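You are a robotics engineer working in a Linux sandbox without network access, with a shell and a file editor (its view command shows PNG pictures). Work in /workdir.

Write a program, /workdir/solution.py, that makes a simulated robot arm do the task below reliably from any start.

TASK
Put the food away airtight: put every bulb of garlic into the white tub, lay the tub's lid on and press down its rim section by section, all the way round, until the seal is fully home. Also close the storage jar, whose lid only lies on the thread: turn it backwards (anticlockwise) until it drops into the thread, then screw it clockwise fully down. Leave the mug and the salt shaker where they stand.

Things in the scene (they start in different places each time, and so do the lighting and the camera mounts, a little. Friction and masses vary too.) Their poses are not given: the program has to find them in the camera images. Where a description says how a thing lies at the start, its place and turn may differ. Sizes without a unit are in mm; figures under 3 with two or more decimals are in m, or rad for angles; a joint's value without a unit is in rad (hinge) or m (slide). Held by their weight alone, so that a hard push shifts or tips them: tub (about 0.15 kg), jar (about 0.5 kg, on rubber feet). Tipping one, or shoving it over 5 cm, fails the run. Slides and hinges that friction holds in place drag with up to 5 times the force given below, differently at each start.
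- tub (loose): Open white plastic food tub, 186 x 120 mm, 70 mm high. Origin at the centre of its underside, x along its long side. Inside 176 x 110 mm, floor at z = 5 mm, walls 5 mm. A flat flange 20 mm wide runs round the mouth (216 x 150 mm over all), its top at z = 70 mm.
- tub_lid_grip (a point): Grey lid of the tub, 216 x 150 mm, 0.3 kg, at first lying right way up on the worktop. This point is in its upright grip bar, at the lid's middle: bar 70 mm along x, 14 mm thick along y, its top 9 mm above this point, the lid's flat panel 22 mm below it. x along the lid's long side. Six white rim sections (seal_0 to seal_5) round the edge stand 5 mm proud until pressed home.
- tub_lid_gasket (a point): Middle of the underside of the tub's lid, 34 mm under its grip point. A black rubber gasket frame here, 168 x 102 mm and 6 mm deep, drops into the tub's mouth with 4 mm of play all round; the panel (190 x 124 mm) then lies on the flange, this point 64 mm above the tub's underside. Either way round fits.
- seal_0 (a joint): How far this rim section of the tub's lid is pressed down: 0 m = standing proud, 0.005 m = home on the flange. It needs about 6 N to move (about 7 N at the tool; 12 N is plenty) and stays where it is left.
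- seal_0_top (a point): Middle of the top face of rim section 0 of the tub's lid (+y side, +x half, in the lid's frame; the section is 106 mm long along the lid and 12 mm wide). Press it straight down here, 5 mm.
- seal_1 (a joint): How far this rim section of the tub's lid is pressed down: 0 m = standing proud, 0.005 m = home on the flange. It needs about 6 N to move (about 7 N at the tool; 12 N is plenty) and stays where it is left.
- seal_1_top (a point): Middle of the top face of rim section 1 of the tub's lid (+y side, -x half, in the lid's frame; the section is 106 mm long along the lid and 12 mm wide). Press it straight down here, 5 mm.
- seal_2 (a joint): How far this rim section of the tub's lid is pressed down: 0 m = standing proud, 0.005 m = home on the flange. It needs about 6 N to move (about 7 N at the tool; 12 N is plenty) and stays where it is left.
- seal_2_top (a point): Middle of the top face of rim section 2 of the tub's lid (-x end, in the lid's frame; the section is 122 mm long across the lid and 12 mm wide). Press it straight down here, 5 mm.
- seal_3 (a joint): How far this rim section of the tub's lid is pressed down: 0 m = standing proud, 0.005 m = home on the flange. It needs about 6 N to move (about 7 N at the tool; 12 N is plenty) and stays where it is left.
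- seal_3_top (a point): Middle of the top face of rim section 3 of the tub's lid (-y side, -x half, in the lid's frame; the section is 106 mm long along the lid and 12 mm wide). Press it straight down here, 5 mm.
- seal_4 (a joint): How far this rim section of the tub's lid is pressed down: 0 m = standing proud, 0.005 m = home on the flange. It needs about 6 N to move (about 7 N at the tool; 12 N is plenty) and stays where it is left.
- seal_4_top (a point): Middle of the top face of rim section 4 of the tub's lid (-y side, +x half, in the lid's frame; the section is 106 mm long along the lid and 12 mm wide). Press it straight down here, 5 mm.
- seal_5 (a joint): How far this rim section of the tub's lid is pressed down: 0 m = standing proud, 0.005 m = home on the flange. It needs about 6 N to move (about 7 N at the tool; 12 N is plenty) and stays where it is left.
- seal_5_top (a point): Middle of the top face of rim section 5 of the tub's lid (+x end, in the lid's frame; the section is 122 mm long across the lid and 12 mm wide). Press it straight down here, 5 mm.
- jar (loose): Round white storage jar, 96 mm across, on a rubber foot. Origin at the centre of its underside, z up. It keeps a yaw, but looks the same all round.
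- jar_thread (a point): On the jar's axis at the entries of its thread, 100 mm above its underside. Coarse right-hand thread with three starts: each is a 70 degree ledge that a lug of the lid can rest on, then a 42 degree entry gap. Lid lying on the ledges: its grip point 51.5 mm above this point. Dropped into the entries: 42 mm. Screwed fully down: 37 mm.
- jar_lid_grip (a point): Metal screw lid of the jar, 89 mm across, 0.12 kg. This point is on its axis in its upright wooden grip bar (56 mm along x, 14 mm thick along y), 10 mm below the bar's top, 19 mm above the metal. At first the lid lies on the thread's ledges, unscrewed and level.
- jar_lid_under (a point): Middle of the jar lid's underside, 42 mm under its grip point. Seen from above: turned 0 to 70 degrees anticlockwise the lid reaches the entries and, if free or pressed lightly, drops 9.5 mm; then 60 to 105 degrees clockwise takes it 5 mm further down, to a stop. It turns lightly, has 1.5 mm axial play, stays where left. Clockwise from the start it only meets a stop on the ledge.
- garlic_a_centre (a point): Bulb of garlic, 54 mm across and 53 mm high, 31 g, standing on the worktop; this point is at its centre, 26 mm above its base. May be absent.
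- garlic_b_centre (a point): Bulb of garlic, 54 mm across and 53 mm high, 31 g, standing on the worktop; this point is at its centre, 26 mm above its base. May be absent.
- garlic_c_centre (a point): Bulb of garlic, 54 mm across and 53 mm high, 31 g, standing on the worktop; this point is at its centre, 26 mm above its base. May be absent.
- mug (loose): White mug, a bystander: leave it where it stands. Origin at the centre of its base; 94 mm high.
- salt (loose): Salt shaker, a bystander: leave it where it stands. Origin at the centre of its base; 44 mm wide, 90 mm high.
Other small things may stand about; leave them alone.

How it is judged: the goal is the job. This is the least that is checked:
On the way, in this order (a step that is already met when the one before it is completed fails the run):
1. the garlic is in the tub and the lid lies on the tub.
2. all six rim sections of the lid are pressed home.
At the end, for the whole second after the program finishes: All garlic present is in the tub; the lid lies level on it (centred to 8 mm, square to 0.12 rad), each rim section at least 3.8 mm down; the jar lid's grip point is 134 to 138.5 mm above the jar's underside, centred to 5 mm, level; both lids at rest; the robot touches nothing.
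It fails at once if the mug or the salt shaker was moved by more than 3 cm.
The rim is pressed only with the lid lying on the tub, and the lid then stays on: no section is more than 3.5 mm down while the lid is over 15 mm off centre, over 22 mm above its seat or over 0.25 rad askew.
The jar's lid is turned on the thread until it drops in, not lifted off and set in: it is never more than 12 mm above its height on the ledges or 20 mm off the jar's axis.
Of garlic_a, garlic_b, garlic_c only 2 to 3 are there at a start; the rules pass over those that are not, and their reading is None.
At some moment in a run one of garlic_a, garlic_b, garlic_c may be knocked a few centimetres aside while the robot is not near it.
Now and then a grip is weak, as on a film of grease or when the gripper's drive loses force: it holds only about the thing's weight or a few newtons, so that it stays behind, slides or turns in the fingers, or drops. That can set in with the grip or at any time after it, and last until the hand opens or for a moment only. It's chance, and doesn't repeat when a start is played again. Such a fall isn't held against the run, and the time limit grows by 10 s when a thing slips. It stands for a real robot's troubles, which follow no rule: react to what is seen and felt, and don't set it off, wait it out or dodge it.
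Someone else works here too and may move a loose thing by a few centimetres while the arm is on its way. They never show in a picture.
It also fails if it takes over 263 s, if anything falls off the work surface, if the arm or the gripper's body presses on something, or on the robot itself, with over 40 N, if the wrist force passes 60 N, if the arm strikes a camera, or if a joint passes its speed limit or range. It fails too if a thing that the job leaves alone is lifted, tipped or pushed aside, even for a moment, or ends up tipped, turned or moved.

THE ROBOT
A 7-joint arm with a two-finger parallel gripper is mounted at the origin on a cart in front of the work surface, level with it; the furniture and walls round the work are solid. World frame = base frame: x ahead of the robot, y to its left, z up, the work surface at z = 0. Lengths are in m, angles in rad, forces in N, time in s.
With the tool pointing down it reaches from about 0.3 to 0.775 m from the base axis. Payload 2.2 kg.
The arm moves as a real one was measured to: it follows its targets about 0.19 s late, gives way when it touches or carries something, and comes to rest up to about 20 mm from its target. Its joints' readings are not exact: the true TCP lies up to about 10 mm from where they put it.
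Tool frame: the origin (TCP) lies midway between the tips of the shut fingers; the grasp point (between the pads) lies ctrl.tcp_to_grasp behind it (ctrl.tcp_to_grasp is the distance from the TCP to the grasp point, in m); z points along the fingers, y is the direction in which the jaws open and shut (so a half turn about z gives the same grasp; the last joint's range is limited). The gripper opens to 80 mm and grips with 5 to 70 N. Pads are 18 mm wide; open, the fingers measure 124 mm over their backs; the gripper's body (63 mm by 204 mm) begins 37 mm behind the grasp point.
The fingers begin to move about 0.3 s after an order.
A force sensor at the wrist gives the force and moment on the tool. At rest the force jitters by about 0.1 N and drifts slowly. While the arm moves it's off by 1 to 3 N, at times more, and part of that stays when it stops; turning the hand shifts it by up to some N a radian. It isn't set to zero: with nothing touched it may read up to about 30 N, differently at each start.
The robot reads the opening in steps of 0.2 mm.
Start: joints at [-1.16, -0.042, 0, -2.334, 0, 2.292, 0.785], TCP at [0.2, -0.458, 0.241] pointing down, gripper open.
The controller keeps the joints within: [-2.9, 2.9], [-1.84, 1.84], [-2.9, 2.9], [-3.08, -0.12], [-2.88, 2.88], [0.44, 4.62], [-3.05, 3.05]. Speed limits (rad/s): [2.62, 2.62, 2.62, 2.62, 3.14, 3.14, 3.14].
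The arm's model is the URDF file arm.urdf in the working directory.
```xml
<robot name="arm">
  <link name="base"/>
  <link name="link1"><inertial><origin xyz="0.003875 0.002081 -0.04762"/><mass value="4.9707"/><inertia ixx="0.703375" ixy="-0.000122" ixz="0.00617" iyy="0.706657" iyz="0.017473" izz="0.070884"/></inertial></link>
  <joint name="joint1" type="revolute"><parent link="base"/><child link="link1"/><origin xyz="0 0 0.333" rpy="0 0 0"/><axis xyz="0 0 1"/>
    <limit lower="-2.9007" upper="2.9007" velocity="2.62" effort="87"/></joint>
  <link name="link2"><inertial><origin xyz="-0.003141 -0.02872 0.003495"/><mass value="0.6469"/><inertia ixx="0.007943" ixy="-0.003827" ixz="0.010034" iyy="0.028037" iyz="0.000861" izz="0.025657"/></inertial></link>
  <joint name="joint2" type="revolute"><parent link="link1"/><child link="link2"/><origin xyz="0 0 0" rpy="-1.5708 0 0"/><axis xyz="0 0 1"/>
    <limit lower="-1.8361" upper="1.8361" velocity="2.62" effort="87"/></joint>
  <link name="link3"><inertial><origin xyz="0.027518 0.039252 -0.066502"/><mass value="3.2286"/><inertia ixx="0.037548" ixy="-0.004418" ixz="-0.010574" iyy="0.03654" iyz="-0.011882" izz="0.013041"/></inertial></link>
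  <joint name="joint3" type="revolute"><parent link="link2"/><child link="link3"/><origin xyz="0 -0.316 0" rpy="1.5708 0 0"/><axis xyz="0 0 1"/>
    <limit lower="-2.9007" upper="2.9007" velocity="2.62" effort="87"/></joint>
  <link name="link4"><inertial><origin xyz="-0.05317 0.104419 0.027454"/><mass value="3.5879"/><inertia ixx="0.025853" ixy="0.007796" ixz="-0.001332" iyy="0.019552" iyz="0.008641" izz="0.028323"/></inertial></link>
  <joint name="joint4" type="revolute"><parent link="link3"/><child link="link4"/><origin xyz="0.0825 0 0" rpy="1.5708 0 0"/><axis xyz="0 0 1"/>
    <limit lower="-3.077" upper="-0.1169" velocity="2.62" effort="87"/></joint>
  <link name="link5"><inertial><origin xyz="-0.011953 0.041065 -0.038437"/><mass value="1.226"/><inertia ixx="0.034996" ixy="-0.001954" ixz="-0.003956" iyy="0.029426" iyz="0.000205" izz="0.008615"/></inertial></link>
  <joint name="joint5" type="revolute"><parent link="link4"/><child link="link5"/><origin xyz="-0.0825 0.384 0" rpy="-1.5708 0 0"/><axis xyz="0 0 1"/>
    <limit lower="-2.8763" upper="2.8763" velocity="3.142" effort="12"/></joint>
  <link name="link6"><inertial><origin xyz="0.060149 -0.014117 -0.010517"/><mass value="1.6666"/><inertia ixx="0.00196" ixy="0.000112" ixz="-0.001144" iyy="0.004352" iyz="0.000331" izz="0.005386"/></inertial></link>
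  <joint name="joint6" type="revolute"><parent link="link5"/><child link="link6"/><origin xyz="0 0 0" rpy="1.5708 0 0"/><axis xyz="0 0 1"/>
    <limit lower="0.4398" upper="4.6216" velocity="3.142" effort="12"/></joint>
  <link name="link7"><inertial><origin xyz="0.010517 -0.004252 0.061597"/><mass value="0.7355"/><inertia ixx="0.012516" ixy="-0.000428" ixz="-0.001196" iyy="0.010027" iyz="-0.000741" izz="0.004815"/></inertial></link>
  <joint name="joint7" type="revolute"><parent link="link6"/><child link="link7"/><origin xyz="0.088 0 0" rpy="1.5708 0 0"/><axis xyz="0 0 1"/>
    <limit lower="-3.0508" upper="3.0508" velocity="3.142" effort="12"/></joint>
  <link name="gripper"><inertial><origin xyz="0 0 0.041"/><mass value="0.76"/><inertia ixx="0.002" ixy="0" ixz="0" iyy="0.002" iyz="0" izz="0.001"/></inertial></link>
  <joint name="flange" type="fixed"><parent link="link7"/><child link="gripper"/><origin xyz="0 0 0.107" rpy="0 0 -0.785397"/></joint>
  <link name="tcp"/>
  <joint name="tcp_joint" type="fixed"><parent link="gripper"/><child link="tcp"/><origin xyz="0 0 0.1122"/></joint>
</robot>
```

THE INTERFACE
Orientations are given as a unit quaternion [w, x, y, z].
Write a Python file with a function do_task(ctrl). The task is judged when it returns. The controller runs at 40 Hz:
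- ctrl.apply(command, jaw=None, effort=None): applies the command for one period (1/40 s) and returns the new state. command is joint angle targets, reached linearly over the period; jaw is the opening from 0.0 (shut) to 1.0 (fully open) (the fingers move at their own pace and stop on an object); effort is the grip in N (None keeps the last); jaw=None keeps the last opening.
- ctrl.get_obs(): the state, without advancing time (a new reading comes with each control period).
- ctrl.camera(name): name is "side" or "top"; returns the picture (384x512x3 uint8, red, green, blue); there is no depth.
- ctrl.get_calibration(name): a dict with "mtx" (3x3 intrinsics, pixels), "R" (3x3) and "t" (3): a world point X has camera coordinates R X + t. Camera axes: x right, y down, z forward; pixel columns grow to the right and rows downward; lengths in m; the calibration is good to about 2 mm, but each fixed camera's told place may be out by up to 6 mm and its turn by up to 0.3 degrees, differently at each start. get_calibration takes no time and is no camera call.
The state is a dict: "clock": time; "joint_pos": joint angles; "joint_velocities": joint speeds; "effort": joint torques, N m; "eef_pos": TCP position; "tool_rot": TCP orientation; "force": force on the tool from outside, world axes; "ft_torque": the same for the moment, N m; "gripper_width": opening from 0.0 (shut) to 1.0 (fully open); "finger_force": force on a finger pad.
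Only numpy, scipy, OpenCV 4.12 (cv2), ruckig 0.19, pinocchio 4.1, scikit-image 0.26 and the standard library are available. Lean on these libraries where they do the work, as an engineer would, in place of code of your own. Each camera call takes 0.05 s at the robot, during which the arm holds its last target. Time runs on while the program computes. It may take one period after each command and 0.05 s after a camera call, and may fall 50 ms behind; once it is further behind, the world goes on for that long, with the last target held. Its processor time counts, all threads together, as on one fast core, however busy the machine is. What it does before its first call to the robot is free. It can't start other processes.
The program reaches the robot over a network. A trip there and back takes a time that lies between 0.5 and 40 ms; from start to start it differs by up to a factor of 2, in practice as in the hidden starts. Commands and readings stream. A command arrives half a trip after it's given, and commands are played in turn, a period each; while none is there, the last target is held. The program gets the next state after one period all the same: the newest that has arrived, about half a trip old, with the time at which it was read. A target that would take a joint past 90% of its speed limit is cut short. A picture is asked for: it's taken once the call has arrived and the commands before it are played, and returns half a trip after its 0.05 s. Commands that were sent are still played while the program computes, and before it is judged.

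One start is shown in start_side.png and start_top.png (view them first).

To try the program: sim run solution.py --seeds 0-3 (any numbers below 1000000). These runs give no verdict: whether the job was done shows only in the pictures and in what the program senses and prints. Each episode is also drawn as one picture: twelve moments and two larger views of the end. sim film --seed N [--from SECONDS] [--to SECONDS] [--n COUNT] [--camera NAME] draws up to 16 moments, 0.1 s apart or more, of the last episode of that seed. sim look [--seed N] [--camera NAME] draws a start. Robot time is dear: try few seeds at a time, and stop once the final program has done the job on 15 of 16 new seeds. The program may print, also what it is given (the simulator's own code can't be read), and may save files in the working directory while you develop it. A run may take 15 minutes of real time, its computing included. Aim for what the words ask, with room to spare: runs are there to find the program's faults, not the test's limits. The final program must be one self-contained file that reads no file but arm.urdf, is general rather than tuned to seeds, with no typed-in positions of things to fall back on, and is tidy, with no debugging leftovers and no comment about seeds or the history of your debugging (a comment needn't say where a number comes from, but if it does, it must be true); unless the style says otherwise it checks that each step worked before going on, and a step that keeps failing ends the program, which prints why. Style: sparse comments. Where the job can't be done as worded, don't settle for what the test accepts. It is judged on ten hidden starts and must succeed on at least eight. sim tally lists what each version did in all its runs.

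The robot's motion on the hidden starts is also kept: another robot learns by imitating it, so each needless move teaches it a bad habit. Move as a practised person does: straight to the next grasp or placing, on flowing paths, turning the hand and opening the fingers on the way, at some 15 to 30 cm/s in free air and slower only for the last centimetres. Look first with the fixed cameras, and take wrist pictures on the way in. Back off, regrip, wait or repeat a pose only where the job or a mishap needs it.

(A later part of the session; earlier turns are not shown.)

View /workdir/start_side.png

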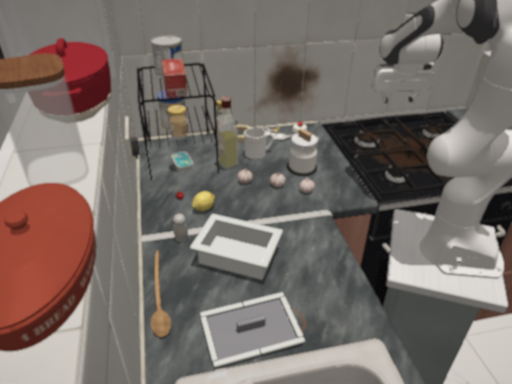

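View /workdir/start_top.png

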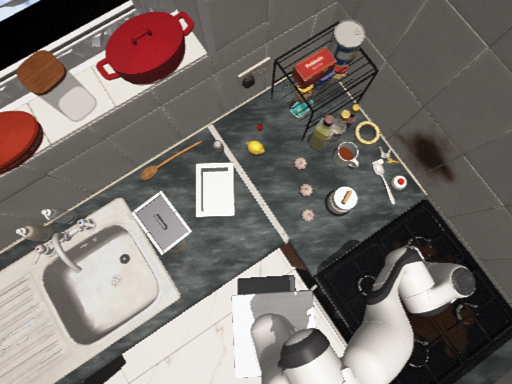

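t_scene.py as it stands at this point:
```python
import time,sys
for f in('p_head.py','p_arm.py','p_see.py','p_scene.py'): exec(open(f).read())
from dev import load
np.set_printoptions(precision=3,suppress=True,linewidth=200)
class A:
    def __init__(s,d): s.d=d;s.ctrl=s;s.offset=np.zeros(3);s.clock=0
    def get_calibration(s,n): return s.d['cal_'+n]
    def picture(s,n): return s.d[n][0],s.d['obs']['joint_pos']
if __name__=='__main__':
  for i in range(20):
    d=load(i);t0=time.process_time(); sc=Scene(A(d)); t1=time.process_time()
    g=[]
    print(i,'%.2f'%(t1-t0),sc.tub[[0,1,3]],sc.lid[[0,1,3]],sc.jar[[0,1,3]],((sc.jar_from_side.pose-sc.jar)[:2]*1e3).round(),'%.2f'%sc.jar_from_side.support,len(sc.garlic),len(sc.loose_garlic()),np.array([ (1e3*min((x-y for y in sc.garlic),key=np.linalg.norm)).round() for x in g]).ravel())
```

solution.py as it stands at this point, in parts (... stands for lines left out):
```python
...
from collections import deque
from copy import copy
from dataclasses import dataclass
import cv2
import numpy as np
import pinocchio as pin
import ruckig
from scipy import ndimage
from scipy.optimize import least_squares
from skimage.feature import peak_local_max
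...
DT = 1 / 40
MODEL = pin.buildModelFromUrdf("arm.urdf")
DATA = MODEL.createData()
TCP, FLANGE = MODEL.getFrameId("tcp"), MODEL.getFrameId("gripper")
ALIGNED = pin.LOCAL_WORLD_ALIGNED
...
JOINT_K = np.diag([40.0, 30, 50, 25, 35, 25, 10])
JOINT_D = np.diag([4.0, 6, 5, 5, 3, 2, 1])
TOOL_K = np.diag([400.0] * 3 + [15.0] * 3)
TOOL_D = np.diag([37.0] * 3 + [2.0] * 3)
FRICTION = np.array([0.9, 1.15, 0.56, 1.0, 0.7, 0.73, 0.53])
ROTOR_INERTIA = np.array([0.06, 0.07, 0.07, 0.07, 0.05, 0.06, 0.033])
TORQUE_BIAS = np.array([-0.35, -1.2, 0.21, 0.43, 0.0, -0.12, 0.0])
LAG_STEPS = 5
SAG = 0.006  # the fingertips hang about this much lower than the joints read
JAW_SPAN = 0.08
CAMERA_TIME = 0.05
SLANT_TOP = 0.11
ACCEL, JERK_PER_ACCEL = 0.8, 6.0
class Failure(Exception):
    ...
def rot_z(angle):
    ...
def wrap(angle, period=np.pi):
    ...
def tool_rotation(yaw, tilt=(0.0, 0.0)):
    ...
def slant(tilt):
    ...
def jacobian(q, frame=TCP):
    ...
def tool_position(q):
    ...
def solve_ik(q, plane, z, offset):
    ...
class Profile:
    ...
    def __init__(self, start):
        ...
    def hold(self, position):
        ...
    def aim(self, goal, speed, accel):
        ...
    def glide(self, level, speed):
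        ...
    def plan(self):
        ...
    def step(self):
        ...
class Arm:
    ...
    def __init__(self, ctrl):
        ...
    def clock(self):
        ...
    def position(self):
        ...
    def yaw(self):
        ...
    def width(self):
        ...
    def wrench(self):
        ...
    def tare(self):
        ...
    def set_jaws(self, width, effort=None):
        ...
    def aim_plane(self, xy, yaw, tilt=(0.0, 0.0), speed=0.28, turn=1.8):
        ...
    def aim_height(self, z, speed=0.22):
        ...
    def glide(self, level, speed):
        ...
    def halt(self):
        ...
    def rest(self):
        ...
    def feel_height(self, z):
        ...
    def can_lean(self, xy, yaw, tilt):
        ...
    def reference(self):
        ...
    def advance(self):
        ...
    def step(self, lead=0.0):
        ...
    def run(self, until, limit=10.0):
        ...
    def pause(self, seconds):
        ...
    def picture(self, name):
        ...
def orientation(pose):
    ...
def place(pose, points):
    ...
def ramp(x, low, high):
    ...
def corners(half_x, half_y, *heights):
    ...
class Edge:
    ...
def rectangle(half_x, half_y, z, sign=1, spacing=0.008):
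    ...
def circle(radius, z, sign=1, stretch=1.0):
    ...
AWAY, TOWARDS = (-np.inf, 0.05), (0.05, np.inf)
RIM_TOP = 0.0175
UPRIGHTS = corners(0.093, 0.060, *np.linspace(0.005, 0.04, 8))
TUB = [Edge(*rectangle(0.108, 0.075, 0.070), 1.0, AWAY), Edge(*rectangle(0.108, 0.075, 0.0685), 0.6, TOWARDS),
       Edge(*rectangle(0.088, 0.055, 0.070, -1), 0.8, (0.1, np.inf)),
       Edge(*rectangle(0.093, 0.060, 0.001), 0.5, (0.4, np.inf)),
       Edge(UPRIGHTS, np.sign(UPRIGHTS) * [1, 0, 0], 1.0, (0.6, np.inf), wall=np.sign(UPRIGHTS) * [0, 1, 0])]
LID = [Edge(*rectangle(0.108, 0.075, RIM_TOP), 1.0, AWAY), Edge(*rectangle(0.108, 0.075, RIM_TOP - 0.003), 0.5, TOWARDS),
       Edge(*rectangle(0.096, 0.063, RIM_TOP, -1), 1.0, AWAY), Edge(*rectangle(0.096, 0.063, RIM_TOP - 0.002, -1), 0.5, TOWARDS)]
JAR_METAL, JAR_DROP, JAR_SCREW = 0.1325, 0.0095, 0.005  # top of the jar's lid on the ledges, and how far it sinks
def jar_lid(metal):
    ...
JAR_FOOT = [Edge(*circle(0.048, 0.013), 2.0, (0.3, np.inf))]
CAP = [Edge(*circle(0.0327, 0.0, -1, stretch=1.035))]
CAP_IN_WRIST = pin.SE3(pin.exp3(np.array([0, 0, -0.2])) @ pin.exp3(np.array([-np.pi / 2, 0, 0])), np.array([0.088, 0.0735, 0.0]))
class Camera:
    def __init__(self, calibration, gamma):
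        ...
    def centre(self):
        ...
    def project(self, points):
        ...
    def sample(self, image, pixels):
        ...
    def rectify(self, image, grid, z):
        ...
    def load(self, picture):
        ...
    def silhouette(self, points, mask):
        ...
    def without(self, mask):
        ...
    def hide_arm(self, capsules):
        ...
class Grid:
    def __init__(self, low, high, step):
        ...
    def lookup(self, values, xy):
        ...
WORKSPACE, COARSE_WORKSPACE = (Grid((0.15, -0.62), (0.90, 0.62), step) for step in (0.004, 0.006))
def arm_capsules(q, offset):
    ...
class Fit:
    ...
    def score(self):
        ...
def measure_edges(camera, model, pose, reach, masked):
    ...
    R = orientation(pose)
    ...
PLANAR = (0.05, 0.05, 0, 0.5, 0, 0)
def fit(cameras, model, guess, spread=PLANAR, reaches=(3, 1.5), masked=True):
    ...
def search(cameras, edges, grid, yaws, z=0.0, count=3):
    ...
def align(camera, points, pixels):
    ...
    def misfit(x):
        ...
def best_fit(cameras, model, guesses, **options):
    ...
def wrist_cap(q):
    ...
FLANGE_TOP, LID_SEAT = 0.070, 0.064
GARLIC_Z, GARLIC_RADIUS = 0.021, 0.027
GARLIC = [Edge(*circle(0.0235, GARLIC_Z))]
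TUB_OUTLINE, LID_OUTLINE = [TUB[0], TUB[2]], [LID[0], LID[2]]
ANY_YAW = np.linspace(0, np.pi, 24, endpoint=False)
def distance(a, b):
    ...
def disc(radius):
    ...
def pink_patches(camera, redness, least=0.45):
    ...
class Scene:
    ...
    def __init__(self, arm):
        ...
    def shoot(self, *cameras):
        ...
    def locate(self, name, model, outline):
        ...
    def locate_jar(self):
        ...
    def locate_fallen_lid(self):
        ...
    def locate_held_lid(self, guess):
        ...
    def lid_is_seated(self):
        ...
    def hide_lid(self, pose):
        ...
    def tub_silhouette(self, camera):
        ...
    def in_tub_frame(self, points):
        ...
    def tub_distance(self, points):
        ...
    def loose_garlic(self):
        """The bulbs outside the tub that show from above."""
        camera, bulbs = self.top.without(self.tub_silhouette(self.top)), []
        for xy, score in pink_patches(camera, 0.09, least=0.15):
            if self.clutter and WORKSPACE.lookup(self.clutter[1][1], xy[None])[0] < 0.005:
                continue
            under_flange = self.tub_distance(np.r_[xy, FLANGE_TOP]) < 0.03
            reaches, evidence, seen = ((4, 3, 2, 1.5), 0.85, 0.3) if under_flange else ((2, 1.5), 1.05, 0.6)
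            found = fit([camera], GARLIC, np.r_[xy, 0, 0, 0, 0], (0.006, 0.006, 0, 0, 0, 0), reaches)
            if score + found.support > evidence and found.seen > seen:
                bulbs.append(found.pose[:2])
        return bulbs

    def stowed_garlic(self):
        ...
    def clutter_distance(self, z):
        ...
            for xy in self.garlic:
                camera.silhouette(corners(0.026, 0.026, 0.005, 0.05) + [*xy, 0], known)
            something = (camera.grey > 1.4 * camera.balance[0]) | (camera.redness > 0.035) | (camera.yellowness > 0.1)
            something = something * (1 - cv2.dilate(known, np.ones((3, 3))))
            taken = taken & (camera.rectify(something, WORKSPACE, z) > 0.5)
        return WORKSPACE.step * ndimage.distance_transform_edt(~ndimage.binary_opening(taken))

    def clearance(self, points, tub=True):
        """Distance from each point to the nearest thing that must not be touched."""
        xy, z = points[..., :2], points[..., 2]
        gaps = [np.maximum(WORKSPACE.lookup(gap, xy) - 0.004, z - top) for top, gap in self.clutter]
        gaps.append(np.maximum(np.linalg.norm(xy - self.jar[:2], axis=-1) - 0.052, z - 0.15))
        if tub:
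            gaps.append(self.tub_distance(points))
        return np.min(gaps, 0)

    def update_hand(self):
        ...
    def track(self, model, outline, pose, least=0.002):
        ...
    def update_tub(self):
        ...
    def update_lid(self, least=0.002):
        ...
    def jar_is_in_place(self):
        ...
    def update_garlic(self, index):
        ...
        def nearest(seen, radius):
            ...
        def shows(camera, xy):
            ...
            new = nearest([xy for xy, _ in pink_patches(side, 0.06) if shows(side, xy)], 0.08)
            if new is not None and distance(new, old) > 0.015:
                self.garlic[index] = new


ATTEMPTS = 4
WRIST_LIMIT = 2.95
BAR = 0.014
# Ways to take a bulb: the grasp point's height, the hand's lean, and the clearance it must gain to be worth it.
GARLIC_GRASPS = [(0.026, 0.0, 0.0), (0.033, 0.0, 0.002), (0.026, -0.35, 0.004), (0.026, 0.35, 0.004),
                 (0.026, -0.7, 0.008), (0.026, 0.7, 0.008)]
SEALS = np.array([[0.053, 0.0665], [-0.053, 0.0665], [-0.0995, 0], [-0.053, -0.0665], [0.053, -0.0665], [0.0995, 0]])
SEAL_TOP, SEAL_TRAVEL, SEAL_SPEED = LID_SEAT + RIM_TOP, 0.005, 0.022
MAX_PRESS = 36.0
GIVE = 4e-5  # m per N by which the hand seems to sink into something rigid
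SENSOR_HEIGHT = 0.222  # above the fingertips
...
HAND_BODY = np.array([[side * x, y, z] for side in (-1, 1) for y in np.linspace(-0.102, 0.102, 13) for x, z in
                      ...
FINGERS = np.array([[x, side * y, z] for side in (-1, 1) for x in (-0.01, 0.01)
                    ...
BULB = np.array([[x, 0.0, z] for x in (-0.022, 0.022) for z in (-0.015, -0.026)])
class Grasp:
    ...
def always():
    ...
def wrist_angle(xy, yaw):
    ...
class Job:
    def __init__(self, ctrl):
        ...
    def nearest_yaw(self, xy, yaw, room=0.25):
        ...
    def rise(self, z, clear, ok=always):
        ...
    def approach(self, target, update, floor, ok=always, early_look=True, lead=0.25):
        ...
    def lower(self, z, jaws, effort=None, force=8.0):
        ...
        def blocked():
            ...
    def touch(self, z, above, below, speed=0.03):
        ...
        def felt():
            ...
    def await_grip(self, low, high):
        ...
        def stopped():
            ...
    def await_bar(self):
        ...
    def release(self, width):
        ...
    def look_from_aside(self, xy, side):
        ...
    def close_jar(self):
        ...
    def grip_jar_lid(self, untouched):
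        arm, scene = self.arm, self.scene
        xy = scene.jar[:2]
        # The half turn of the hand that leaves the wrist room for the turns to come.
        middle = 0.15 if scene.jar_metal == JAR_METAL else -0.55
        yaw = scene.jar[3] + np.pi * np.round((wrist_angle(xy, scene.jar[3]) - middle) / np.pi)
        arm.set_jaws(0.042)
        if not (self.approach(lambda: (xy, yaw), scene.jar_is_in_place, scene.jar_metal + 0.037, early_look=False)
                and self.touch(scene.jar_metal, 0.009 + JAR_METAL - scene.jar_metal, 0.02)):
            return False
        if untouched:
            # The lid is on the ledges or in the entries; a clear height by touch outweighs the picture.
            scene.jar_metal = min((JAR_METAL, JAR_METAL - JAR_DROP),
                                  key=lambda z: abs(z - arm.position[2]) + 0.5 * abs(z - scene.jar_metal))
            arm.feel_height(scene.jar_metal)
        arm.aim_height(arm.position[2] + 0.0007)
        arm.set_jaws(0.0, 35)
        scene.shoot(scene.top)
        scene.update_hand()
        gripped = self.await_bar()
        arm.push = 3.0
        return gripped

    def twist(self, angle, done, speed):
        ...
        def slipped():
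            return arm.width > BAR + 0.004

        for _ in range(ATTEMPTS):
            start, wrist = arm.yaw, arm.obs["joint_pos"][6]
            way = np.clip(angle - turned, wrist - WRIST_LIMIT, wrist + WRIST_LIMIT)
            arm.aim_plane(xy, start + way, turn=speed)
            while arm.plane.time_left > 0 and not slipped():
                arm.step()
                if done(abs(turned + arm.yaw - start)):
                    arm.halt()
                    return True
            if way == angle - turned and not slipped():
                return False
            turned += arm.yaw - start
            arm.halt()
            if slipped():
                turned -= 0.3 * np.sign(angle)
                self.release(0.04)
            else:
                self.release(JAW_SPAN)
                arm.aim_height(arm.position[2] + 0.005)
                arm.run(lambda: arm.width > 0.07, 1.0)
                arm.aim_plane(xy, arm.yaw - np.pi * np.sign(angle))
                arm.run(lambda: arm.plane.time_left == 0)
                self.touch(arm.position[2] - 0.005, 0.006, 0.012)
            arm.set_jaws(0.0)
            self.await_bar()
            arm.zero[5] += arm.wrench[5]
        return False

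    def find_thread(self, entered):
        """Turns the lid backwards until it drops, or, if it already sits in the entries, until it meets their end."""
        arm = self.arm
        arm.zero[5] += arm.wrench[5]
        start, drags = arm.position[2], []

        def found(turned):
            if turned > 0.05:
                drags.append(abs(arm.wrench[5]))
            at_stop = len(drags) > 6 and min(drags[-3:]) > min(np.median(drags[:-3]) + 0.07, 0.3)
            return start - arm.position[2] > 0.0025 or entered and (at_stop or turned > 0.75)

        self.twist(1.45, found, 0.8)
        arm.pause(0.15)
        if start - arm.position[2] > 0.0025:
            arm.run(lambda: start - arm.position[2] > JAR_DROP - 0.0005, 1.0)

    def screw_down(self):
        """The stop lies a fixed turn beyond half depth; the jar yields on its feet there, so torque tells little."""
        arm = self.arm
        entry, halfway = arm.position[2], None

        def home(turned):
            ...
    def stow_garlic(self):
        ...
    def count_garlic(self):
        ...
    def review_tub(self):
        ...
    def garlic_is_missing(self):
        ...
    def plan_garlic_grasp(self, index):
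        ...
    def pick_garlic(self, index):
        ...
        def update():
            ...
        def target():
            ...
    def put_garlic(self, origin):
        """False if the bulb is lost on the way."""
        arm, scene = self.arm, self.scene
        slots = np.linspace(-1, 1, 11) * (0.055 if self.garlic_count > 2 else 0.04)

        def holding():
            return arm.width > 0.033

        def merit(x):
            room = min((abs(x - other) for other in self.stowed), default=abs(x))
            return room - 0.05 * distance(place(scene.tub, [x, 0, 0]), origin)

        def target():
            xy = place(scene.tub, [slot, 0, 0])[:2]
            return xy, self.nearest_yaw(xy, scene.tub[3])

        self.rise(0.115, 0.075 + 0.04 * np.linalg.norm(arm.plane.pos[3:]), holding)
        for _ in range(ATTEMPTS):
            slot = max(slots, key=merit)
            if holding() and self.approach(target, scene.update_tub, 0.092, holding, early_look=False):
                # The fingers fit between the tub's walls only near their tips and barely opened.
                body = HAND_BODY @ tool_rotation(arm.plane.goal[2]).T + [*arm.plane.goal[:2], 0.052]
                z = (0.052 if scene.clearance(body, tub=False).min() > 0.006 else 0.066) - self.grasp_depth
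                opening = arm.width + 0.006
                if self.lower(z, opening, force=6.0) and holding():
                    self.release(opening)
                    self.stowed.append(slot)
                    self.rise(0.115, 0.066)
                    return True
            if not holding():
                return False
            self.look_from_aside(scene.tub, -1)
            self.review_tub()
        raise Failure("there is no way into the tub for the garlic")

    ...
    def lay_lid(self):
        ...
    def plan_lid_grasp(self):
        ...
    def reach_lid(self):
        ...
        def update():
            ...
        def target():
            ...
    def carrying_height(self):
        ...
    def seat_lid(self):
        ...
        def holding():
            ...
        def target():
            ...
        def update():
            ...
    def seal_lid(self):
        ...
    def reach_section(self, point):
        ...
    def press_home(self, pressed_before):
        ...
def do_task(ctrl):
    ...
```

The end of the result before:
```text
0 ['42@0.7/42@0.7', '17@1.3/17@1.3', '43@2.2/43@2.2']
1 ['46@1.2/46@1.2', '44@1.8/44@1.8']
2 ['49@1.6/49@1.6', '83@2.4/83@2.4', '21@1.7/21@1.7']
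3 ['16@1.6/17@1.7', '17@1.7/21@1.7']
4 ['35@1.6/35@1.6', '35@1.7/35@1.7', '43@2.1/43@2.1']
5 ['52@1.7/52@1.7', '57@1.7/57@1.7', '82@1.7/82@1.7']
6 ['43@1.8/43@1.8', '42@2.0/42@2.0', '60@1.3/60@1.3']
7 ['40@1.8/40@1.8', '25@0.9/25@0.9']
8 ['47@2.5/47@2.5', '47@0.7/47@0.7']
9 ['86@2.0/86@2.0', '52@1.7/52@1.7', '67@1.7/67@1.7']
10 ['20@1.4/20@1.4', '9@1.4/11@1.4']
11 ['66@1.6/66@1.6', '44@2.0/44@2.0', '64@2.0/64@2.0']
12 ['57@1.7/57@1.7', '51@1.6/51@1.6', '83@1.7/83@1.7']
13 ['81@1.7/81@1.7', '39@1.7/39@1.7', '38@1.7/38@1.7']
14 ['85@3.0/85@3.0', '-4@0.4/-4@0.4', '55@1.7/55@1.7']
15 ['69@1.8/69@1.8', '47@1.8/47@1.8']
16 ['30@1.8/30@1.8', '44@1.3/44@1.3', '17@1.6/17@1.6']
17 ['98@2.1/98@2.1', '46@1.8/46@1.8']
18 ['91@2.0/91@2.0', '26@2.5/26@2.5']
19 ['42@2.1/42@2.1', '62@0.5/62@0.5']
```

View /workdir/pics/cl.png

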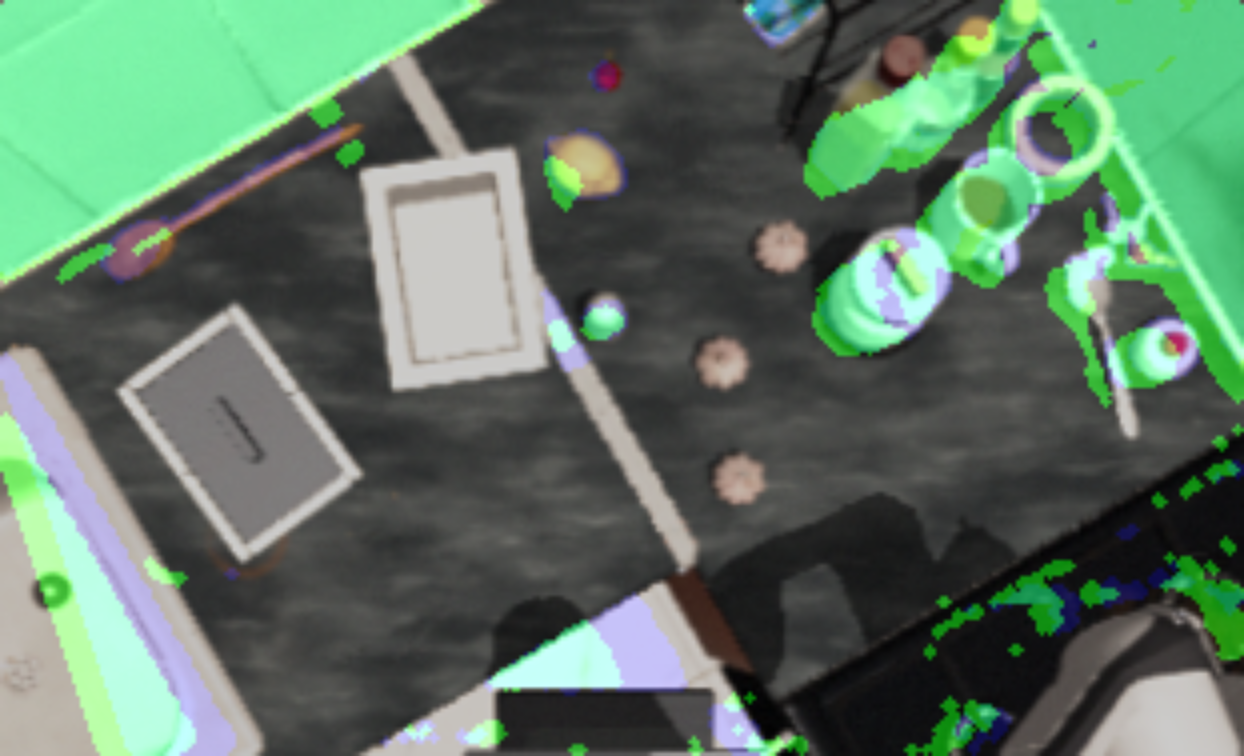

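```bash
cd /workdir && python - <<'E'
def sub(f,a,b,n=1):
    s=open(f).read(); assert s.count(a)==n,(f,a,s.count(a)); open(f,'w').write(s.replace(a,b))
f='p_task.py'
sub(f,"        self.rise(0.115, 0.075 + 0.04 * np.linalg.norm(arm.plane.pos[3:]), holding)\n",
'''        crowded = arm.plane.pos[3:].any() or scene.room(np.linspace(origin, scene.tub[:2], 10)).min() < 0.08
        self.rise(0.135 if crowded else 0.115, 0.10 if crowded else 0.075, holding)
''')
sub(f,"crowded = arm.plane.pos[3:].any() or","crowded = arm.plane.goal[3:].any() or")
sub(f,"arm.aim_height(arm.position[2] + 0.0007)","arm.aim_height(arm.position[2] + 0.0015)")
sub(f,"        start, drags = arm.position[2], []\n","        start, drags, heights = arm.height.goal[0] - 0.0015, [], deque(maxlen=7)\n")
sub(f,'''        self.twist(1.45, found, 0.8)
        arm.pause(0.15)
        if start - arm.position[2] > 0.0025:
            arm.run(lambda: start - arm.position[2] > JAR_DROP - 0.0005, 1.0)
''','''        def settled():
            heights.append(arm.position[2])
            falling = 0.0025 < start - heights[-1] < JAR_DROP - 0.002
            return len(heights) == 7 and np.ptp(heights) < 0.0003 and not falling

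        self.twist(1.45, found, 0.8)
        arm.run(settled, 1.5)
''')
sub(f,"start, drags, heights = arm.height.goal[0] - 0.0015, [], deque(maxlen=7)","start, drags, heights = arm.height.goal[0] - HOVER, [], deque(maxlen=7)")
sub(f,"arm.aim_height(arm.position[2] + 0.0015)","arm.aim_height(arm.position[2] + HOVER)")
sub(f,"BAR = 0.014\n","BAR = 0.014\nHOVER = 0.0015  # of the fingertips over the jar's lid while the jaws close\n")
sub(f,'''        gripped = self.await_bar()
        arm.push = 3.0
        return gripped
''','''        return self.await_bar()
''')
sub(f,'''        arm.zero[5] += arm.wrench[5]
        start, drags, heights = arm.height.goal[0] - HOVER, [], deque(maxlen=7)
''','''        start, drags, heights = arm.height.goal[0] - HOVER, [], deque(maxlen=7)
        arm.zero[5] += arm.wrench[5]
        arm.push = 3.0
''')
f='p_scene.py'
sub(f,"if self.clutter and WORKSPACE.lookup(self.clutter[1][1], xy[None])[0] < 0.005:","if self.clutter and self.room(xy[None])[0] < 0.005:")
sub(f,"    def clearance(self",'''    def room(self, xy):
        """Distance from each place to the nearest tall bystander."""
        return WORKSPACE.lookup(self.clutter[-1][1], xy)

    def clearance(self''')
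E
cat p_head.py p_arm.py p_see.py p_scene.py p_task.py > solution.py; python -m pyflakes solution.py 2>&1 | head; awk 'length>120{print FNR": "length}' solution.py; wc -l solution.py; sed -n '/^FLANGE_TOP/,/^ATTEMPTS/p' solution.py
```

```text
340: 121
341: 129
353: 129
429: 121
431: 132
469: 122
476: 132
494: 129
552: 134
755: 124
777: 125
1363 solution.py
FLANGE_TOP, LID_SEAT = 0.070, 0.064
GARLIC_Z, GARLIC_RADIUS = 0.021, 0.027
GARLIC = [Edge(*circle(0.0235, GARLIC_Z))]
TUB_OUTLINE, LID_OUTLINE = [TUB[0], TUB[2]], [LID[0], LID[2]]
ANY_YAW = np.linspace(0, np.pi, 24, endpoint=False)


def distance(a, b):
    return np.linalg.norm(np.asarray(a)[:2] - np.asarray(b)[:2])


def disc(radius):
    n = int(radius) + 1
    return np.clip(radius + 0.5 - np.hypot(*np.mgrid[-n:n + 1, -n:n + 1]), 0, 1).astype(np.float32)


def pink_patches(camera, redness, least=0.45):
    """Centres and scores of the round pink patches of a garlic bulb's size."""
    pink = ramp(camera.redness, redness - 0.018, redness + 0.018) * (1 - ramp(camera.redness, 0.24, 0.30))
    pink *= (1 - ramp(camera.yellowness, 0.10, 0.16)) * ramp(camera.grey / camera.balance[0], 0.7, 1.0)
    pink = camera.rectify((pink * (1 - camera.hidden)).astype(np.float32), WORKSPACE, GARLIC_Z)
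    core, wide = (disc(r / WORKSPACE.step) for r in (0.023, 0.046))
    inside, around = (cv2.filter2D(pink, -1, k) for k in (core, wide))
    score = inside / core.sum() - (around - inside) / (wide.sum() - core.sum())
    found = []
    for cell in peak_local_max(score * WORKSPACE.in_reach, min_distance=8, threshold_abs=least, exclude_border=False):
        xy = WORKSPACE.xy[tuple(cell)]
        window = tuple(slice(max(i - 12, 0), i + 13) for i in cell)
        for _ in range(3):
            mass = pink[window] * (np.linalg.norm(WORKSPACE.xy[window] - xy, axis=2) < 0.032)
            xy = np.tensordot(mass, WORKSPACE.xy[window], 2) / mass.sum()
        found.append((xy, score[tuple(cell)]))
    return found


class Scene:
    """What the cameras have shown so far, in the top camera's frame."""

    def __init__(self, arm):
        self.arm = arm
        self.top = Camera(arm.ctrl.get_calibration("top"), 1.5)
        self.side = Camera(arm.ctrl.get_calibration("side"), 2.2)
        self.joints, self.fresh, self.clutter = {}, [], []
        self.shoot(self.top, self.side)
        self.tub = self.locate("tub", TUB, TUB_OUTLINE)
        self.lid = self.locate("tub's lid", LID, LID_OUTLINE)
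        points, pixels = [], []
        for model, pose, z in ((TUB, self.tub, FLANGE_TOP), (LID, self.lid, RIM_TOP)):
            from_side = fit([self.side], model, pose, reaches=(6, 4, 2, 1.5)).pose
            points.append(place(pose, corners(0.108, 0.075, z)))
            pixels.append(self.side.project(place(from_side, corners(0.108, 0.075, z))))
        align(self.side, np.vstack(points), np.vstack(pixels))
        self.locate_jar()
        self.garlic = self.loose_garlic()
        self.clutter = [(top, self.clutter_distance(z)) for z, top in ((0.03, 0.06), (0.08, 0.095))]

    def shoot(self, *cameras):
        self.fresh = cameras
        for camera in cameras:
            picture, self.joints[camera] = self.arm.picture("top" if camera is self.top else "side")
            camera.load(picture)
            camera.hide_arm(arm_capsules(self.joints[camera], self.arm.offset))

    def locate(self, name, model, outline):
        found = best_fit([self.top], model, search([self.top], outline, COARSE_WORKSPACE, ANY_YAW), reaches=(4, 3, 1.5))
        if found.support < 0.6:
            raise Failure(f"cannot find the {name}")
        return found.pose

    def locate_jar(self):
        """Finds the jar from above, and from the side whether its lid is on the ledges or already in the entries."""
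        model, guesses = jar_lid(JAR_METAL - JAR_DROP / 2), []
        for pose in search([self.top], model[:1], WORKSPACE, [0.0], count=8):
            patch = Grid(pose[:2] - 0.036, pose[:2] + 0.036, 0.002)
            moments = cv2.moments(ramp(self.top.rectify(self.top.wood, patch, 0.15), 70, 100))
            if 100 < moments["m00"] < 600:
                pose[3] = 0.5 * np.arctan2(2 * moments["mu11"], moments["mu02"] - moments["mu20"])
                guesses.append(pose)
        found = best_fit([self.top], model, guesses, reaches=(3, 2, 1.5)) if guesses else None
        if found is None or found.support < 0.55:
            raise Failure("cannot find the jar")
        fits = {metal: fit([self.side], jar_lid(metal) + JAR_FOOT, found.pose, reaches=(4, 3, 1.5))
                for metal in (JAR_METAL, JAR_METAL - JAR_DROP)}
        self.jar_metal = max(fits, key=lambda metal: fits[metal].support)
        self.jar_from_side = fits[self.jar_metal]
        self.jar = fit([self.top], jar_lid(self.jar_metal), found.pose).pose

    def locate_fallen_lid(self):
        """The lid may lie on the worktop, on the tub, or lean from one to the other."""
        guesses = []
        for z in (0.0, 0.035, LID_SEAT):
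            for pose in search(self.fresh, LID_OUTLINE, COARSE_WORKSPACE, ANY_YAW, z, count=2):
                guesses.append(pose)
                for axis in rot_z(pose[3]).T[:2] if z else ():
                    guesses += [pose + np.r_[0, 0, 0, 0, lean * axis[:2]] for lean in (-0.35, 0.35)]
        found = best_fit(self.fresh, LID, guesses, spread=(0.05, 0.05, 0.05, 0.5, 0.5, 0.5), reaches=(7, 5, 3, 2, 1.5))
        if found.support < 0.5:
            raise Failure("cannot find the tub's lid right way up")
        self.lid = found.pose

    def locate_held_lid(self, guess):
        """The lid's pose in the hand, allowing for its having slid or turned there; the guess if it does not show."""
        found = fit(self.fresh, LID, guess, (0.008, 0.008, 0.01, 0.03, 0.08, 0.08), (5, 4, 3, 2, 1.5))
        if abs(found.pose[2] - guess[2]) < 0.004:
            guess_there = np.r_[found.pose[:2], guess[2], found.pose[3:]]
            found = fit(self.fresh, LID, guess_there, (0.004, 0.004, 0.0007, 0.03, 0.02, 0.02), (2, 1.5))
        return found.pose if found.support > 0.65 else guess

    def lid_is_seated(self):
        lid, tub = self.lid, self.tub
        return (distance(lid, tub) < 0.006 and abs(wrap(lid[3] - tub[3])) < 0.06
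                and np.abs(lid[4:]).max() < 0.02 and abs(lid[2] - LID_SEAT) < 0.004)

    def hide_lid(self, pose):
        for camera in self.fresh:
            camera.silhouette(place(pose, corners(0.112, 0.079, 0.003, RIM_TOP + 0.003)), camera.hidden)

    def tub_silhouette(self, camera):
        body = np.vstack([corners(0.108, 0.075, FLANGE_TOP), corners(0.093, 0.060, 0.0)])
        return camera.silhouette(place(self.tub, body), np.zeros_like(camera.hidden))

    def in_tub_frame(self, points):
        return (points - self.tub[:3]) @ orientation(self.tub)

    def tub_distance(self, points):
        local = self.in_tub_frame(points)
        walls = np.abs(local) - [0.093, 0.060, FLANGE_TOP]
        flange = np.abs(local - [0, 0, FLANGE_TOP - 0.006]) - [0.108, 0.075, 0.006]
        return np.minimum(walls.max(-1), flange.max(-1))

    def loose_garlic(self):
        """The bulbs outside the tub that show from above."""
        camera, bulbs = self.top.without(self.tub_silhouette(self.top)), []
        for xy, score in pink_patches(camera, 0.09, least=0.15):
            if self.clutter and self.room(xy[None])[0] < 0.005:
                continue
            under_flange = self.tub_distance(np.r_[xy, FLANGE_TOP]) < 0.03
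            reaches, evidence, seen = ((4, 3, 2, 1.5), 0.85, 0.3) if under_flange else ((2, 1.5), 1.05, 0.6)
            found = fit([camera], GARLIC, np.r_[xy, 0, 0, 0, 0], (0.006, 0.006, 0, 0, 0, 0), reaches)
            if score + found.support > evidence and found.seen > seen:
                bulbs.append(found.pose[:2])
        return bulbs

    def stowed_garlic(self):
        """Where along the tub the bulbs in it lie; None while the arm is in the way."""
        floor = place(self.tub, rectangle(0.08, 0.045, GARLIC_Z)[0])
        if self.top.sample(self.top.hidden, self.top.project(floor)[None]).any():
            return None
        camera = self.top.without(1 - self.tub_silhouette(self.top))
        return [self.in_tub_frame(np.r_[xy, 0])[0] for xy, _ in pink_patches(camera, 0.085, least=0.25)]

    def clutter_distance(self, z):
        """Distance to the places at this height where both cameras see something other than the job's things."""
        taken = True
        for camera in (self.top, self.side):
            known = camera.silhouette(place(self.lid, corners(0.108, 0.075, 0.0, 0.02)), camera.hidden.copy())
            if camera is self.top:
                known = np.maximum(known, self.tub_silhouette(camera))
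            for xy in self.garlic:
                camera.silhouette(corners(0.026, 0.026, 0.005, 0.05) + [*xy, 0], known)
            something = (camera.grey > 1.4 * camera.balance[0]) | (camera.redness > 0.035) | (camera.yellowness > 0.1)
            something = something * (1 - cv2.dilate(known, np.ones((3, 3))))
            taken = taken & (camera.rectify(something, WORKSPACE, z) > 0.5)
        return WORKSPACE.step * ndimage.distance_transform_edt(~ndimage.binary_opening(taken))

    def room(self, xy):
        """Distance from each place to the nearest tall bystander."""
        return WORKSPACE.lookup(self.clutter[-1][1], xy)

    def clearance(self, points, tub=True):
        """Distance from each point to the nearest thing that must not be touched."""
        xy, z = points[..., :2], points[..., 2]
        gaps = [np.maximum(WORKSPACE.lookup(gap, xy) - 0.004, z - top) for top, gap in self.clutter]
        gaps.append(np.maximum(np.linalg.norm(xy - self.jar[:2], axis=-1) - 0.052, z - 0.15))
        if tub:
            gaps.append(self.tub_distance(points))
        return np.min(gaps, 0)

    def update_hand(self):
        """Measures how far the wrist cap lies from where the joint readings put it."""
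        expected = wrist_cap(self.joints[self.top])
        guess = expected + np.r_[self.arm.offset, 0, 0, 0]
        for reaches in ((3, 2, 1.5), (7, 5, 3, 2, 1.5)):
            found = fit([self.top], CAP, guess, (0.01, 0.01, 0, 0, 0, 0), reaches, masked=False)
            if found.support > 0.6:
                self.arm.offset = found.pose[:3] - expected[:3]
                break

    def track(self, model, outline, pose, least=0.002):
        """The thing's pose in the latest pictures; the old one unless they show that it has moved."""
        found = fit(self.fresh, model, pose)
        if found.seen < 0.35 and self.side not in self.fresh:
            return pose
        if found.support < 0.9:
            nearby = Grid(pose[:2] - 0.16, pose[:2] + 0.16, 0.005)
            yaws = pose[3] + np.linspace(-0.3, 0.3, 5)
            guesses = search(self.fresh, outline, nearby, yaws, pose[2], count=1) if found.seen >= 0.35 else []
            if found.seen < 0.35 or found.support < 0.5:
                guesses += [pose + np.r_[0.028 * rot_z(a)[:2, 0], 0, 0, 0, 0] for a in np.arange(8) * np.pi / 4]
            other = best_fit(self.fresh, model, guesses, reaches=(5, 3, 1.5))
            if other.support > 0.5 and other.score > 1.2 * found.score + 0.02 and 0.008 < distance(other.pose, pose) < 0.08:
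                return other.pose
        shift = distance(found.pose, pose) + 0.05 * abs(found.pose[3] - pose[3])
        return found.pose if found.support > 0.6 and shift > (least if found.seen > 0.35 else 0.005) else pose

    def update_tub(self):
        self.tub = self.track(TUB, TUB_OUTLINE, self.tub)

    def update_lid(self, least=0.002):
        self.lid = self.track(LID, LID_OUTLINE, self.lid, least)

    def jar_is_in_place(self):
        before = self.jar_from_side
        now = fit([self.side], jar_lid(self.jar_metal) + JAR_FOOT, before.pose, reaches=(4, 3, 1.5))
        return distance(now.pose, before.pose) < 0.009 and now.support > 0.55 * before.support

    def update_garlic(self, index):
        """Follows a loose bulb: from above where the arm allows it, else from the side."""
        old = self.garlic[index]

        def nearest(seen, radius):
            others = self.garlic[:index] + self.garlic[index + 1:]
            seen = [xy for xy in seen if distance(xy, old) < radius and all(distance(xy, other) > 0.025 for other in others)]
            return min(seen, key=lambda xy: distance(xy, old), default=None)

        def shows(camera, xy):
            return camera.sample(camera.hidden, camera.project(GARLIC[0].points + [*xy, 0])[None]).mean() < 0.05

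        if shows(self.top, old):
            new = nearest(self.loose_garlic(), 0.1)
            if new is not None:
                self.garlic[index] = new
                return
        side = self.side.without(self.tub_silhouette(self.side))
        if self.side in self.fresh and shows(side, old):
            new = nearest([xy for xy, _ in pink_patches(side, 0.06) if shows(side, xy)], 0.08)
            if new is not None and distance(new, old) > 0.015:
                self.garlic[index] = new


ATTEMPTS = 4
```

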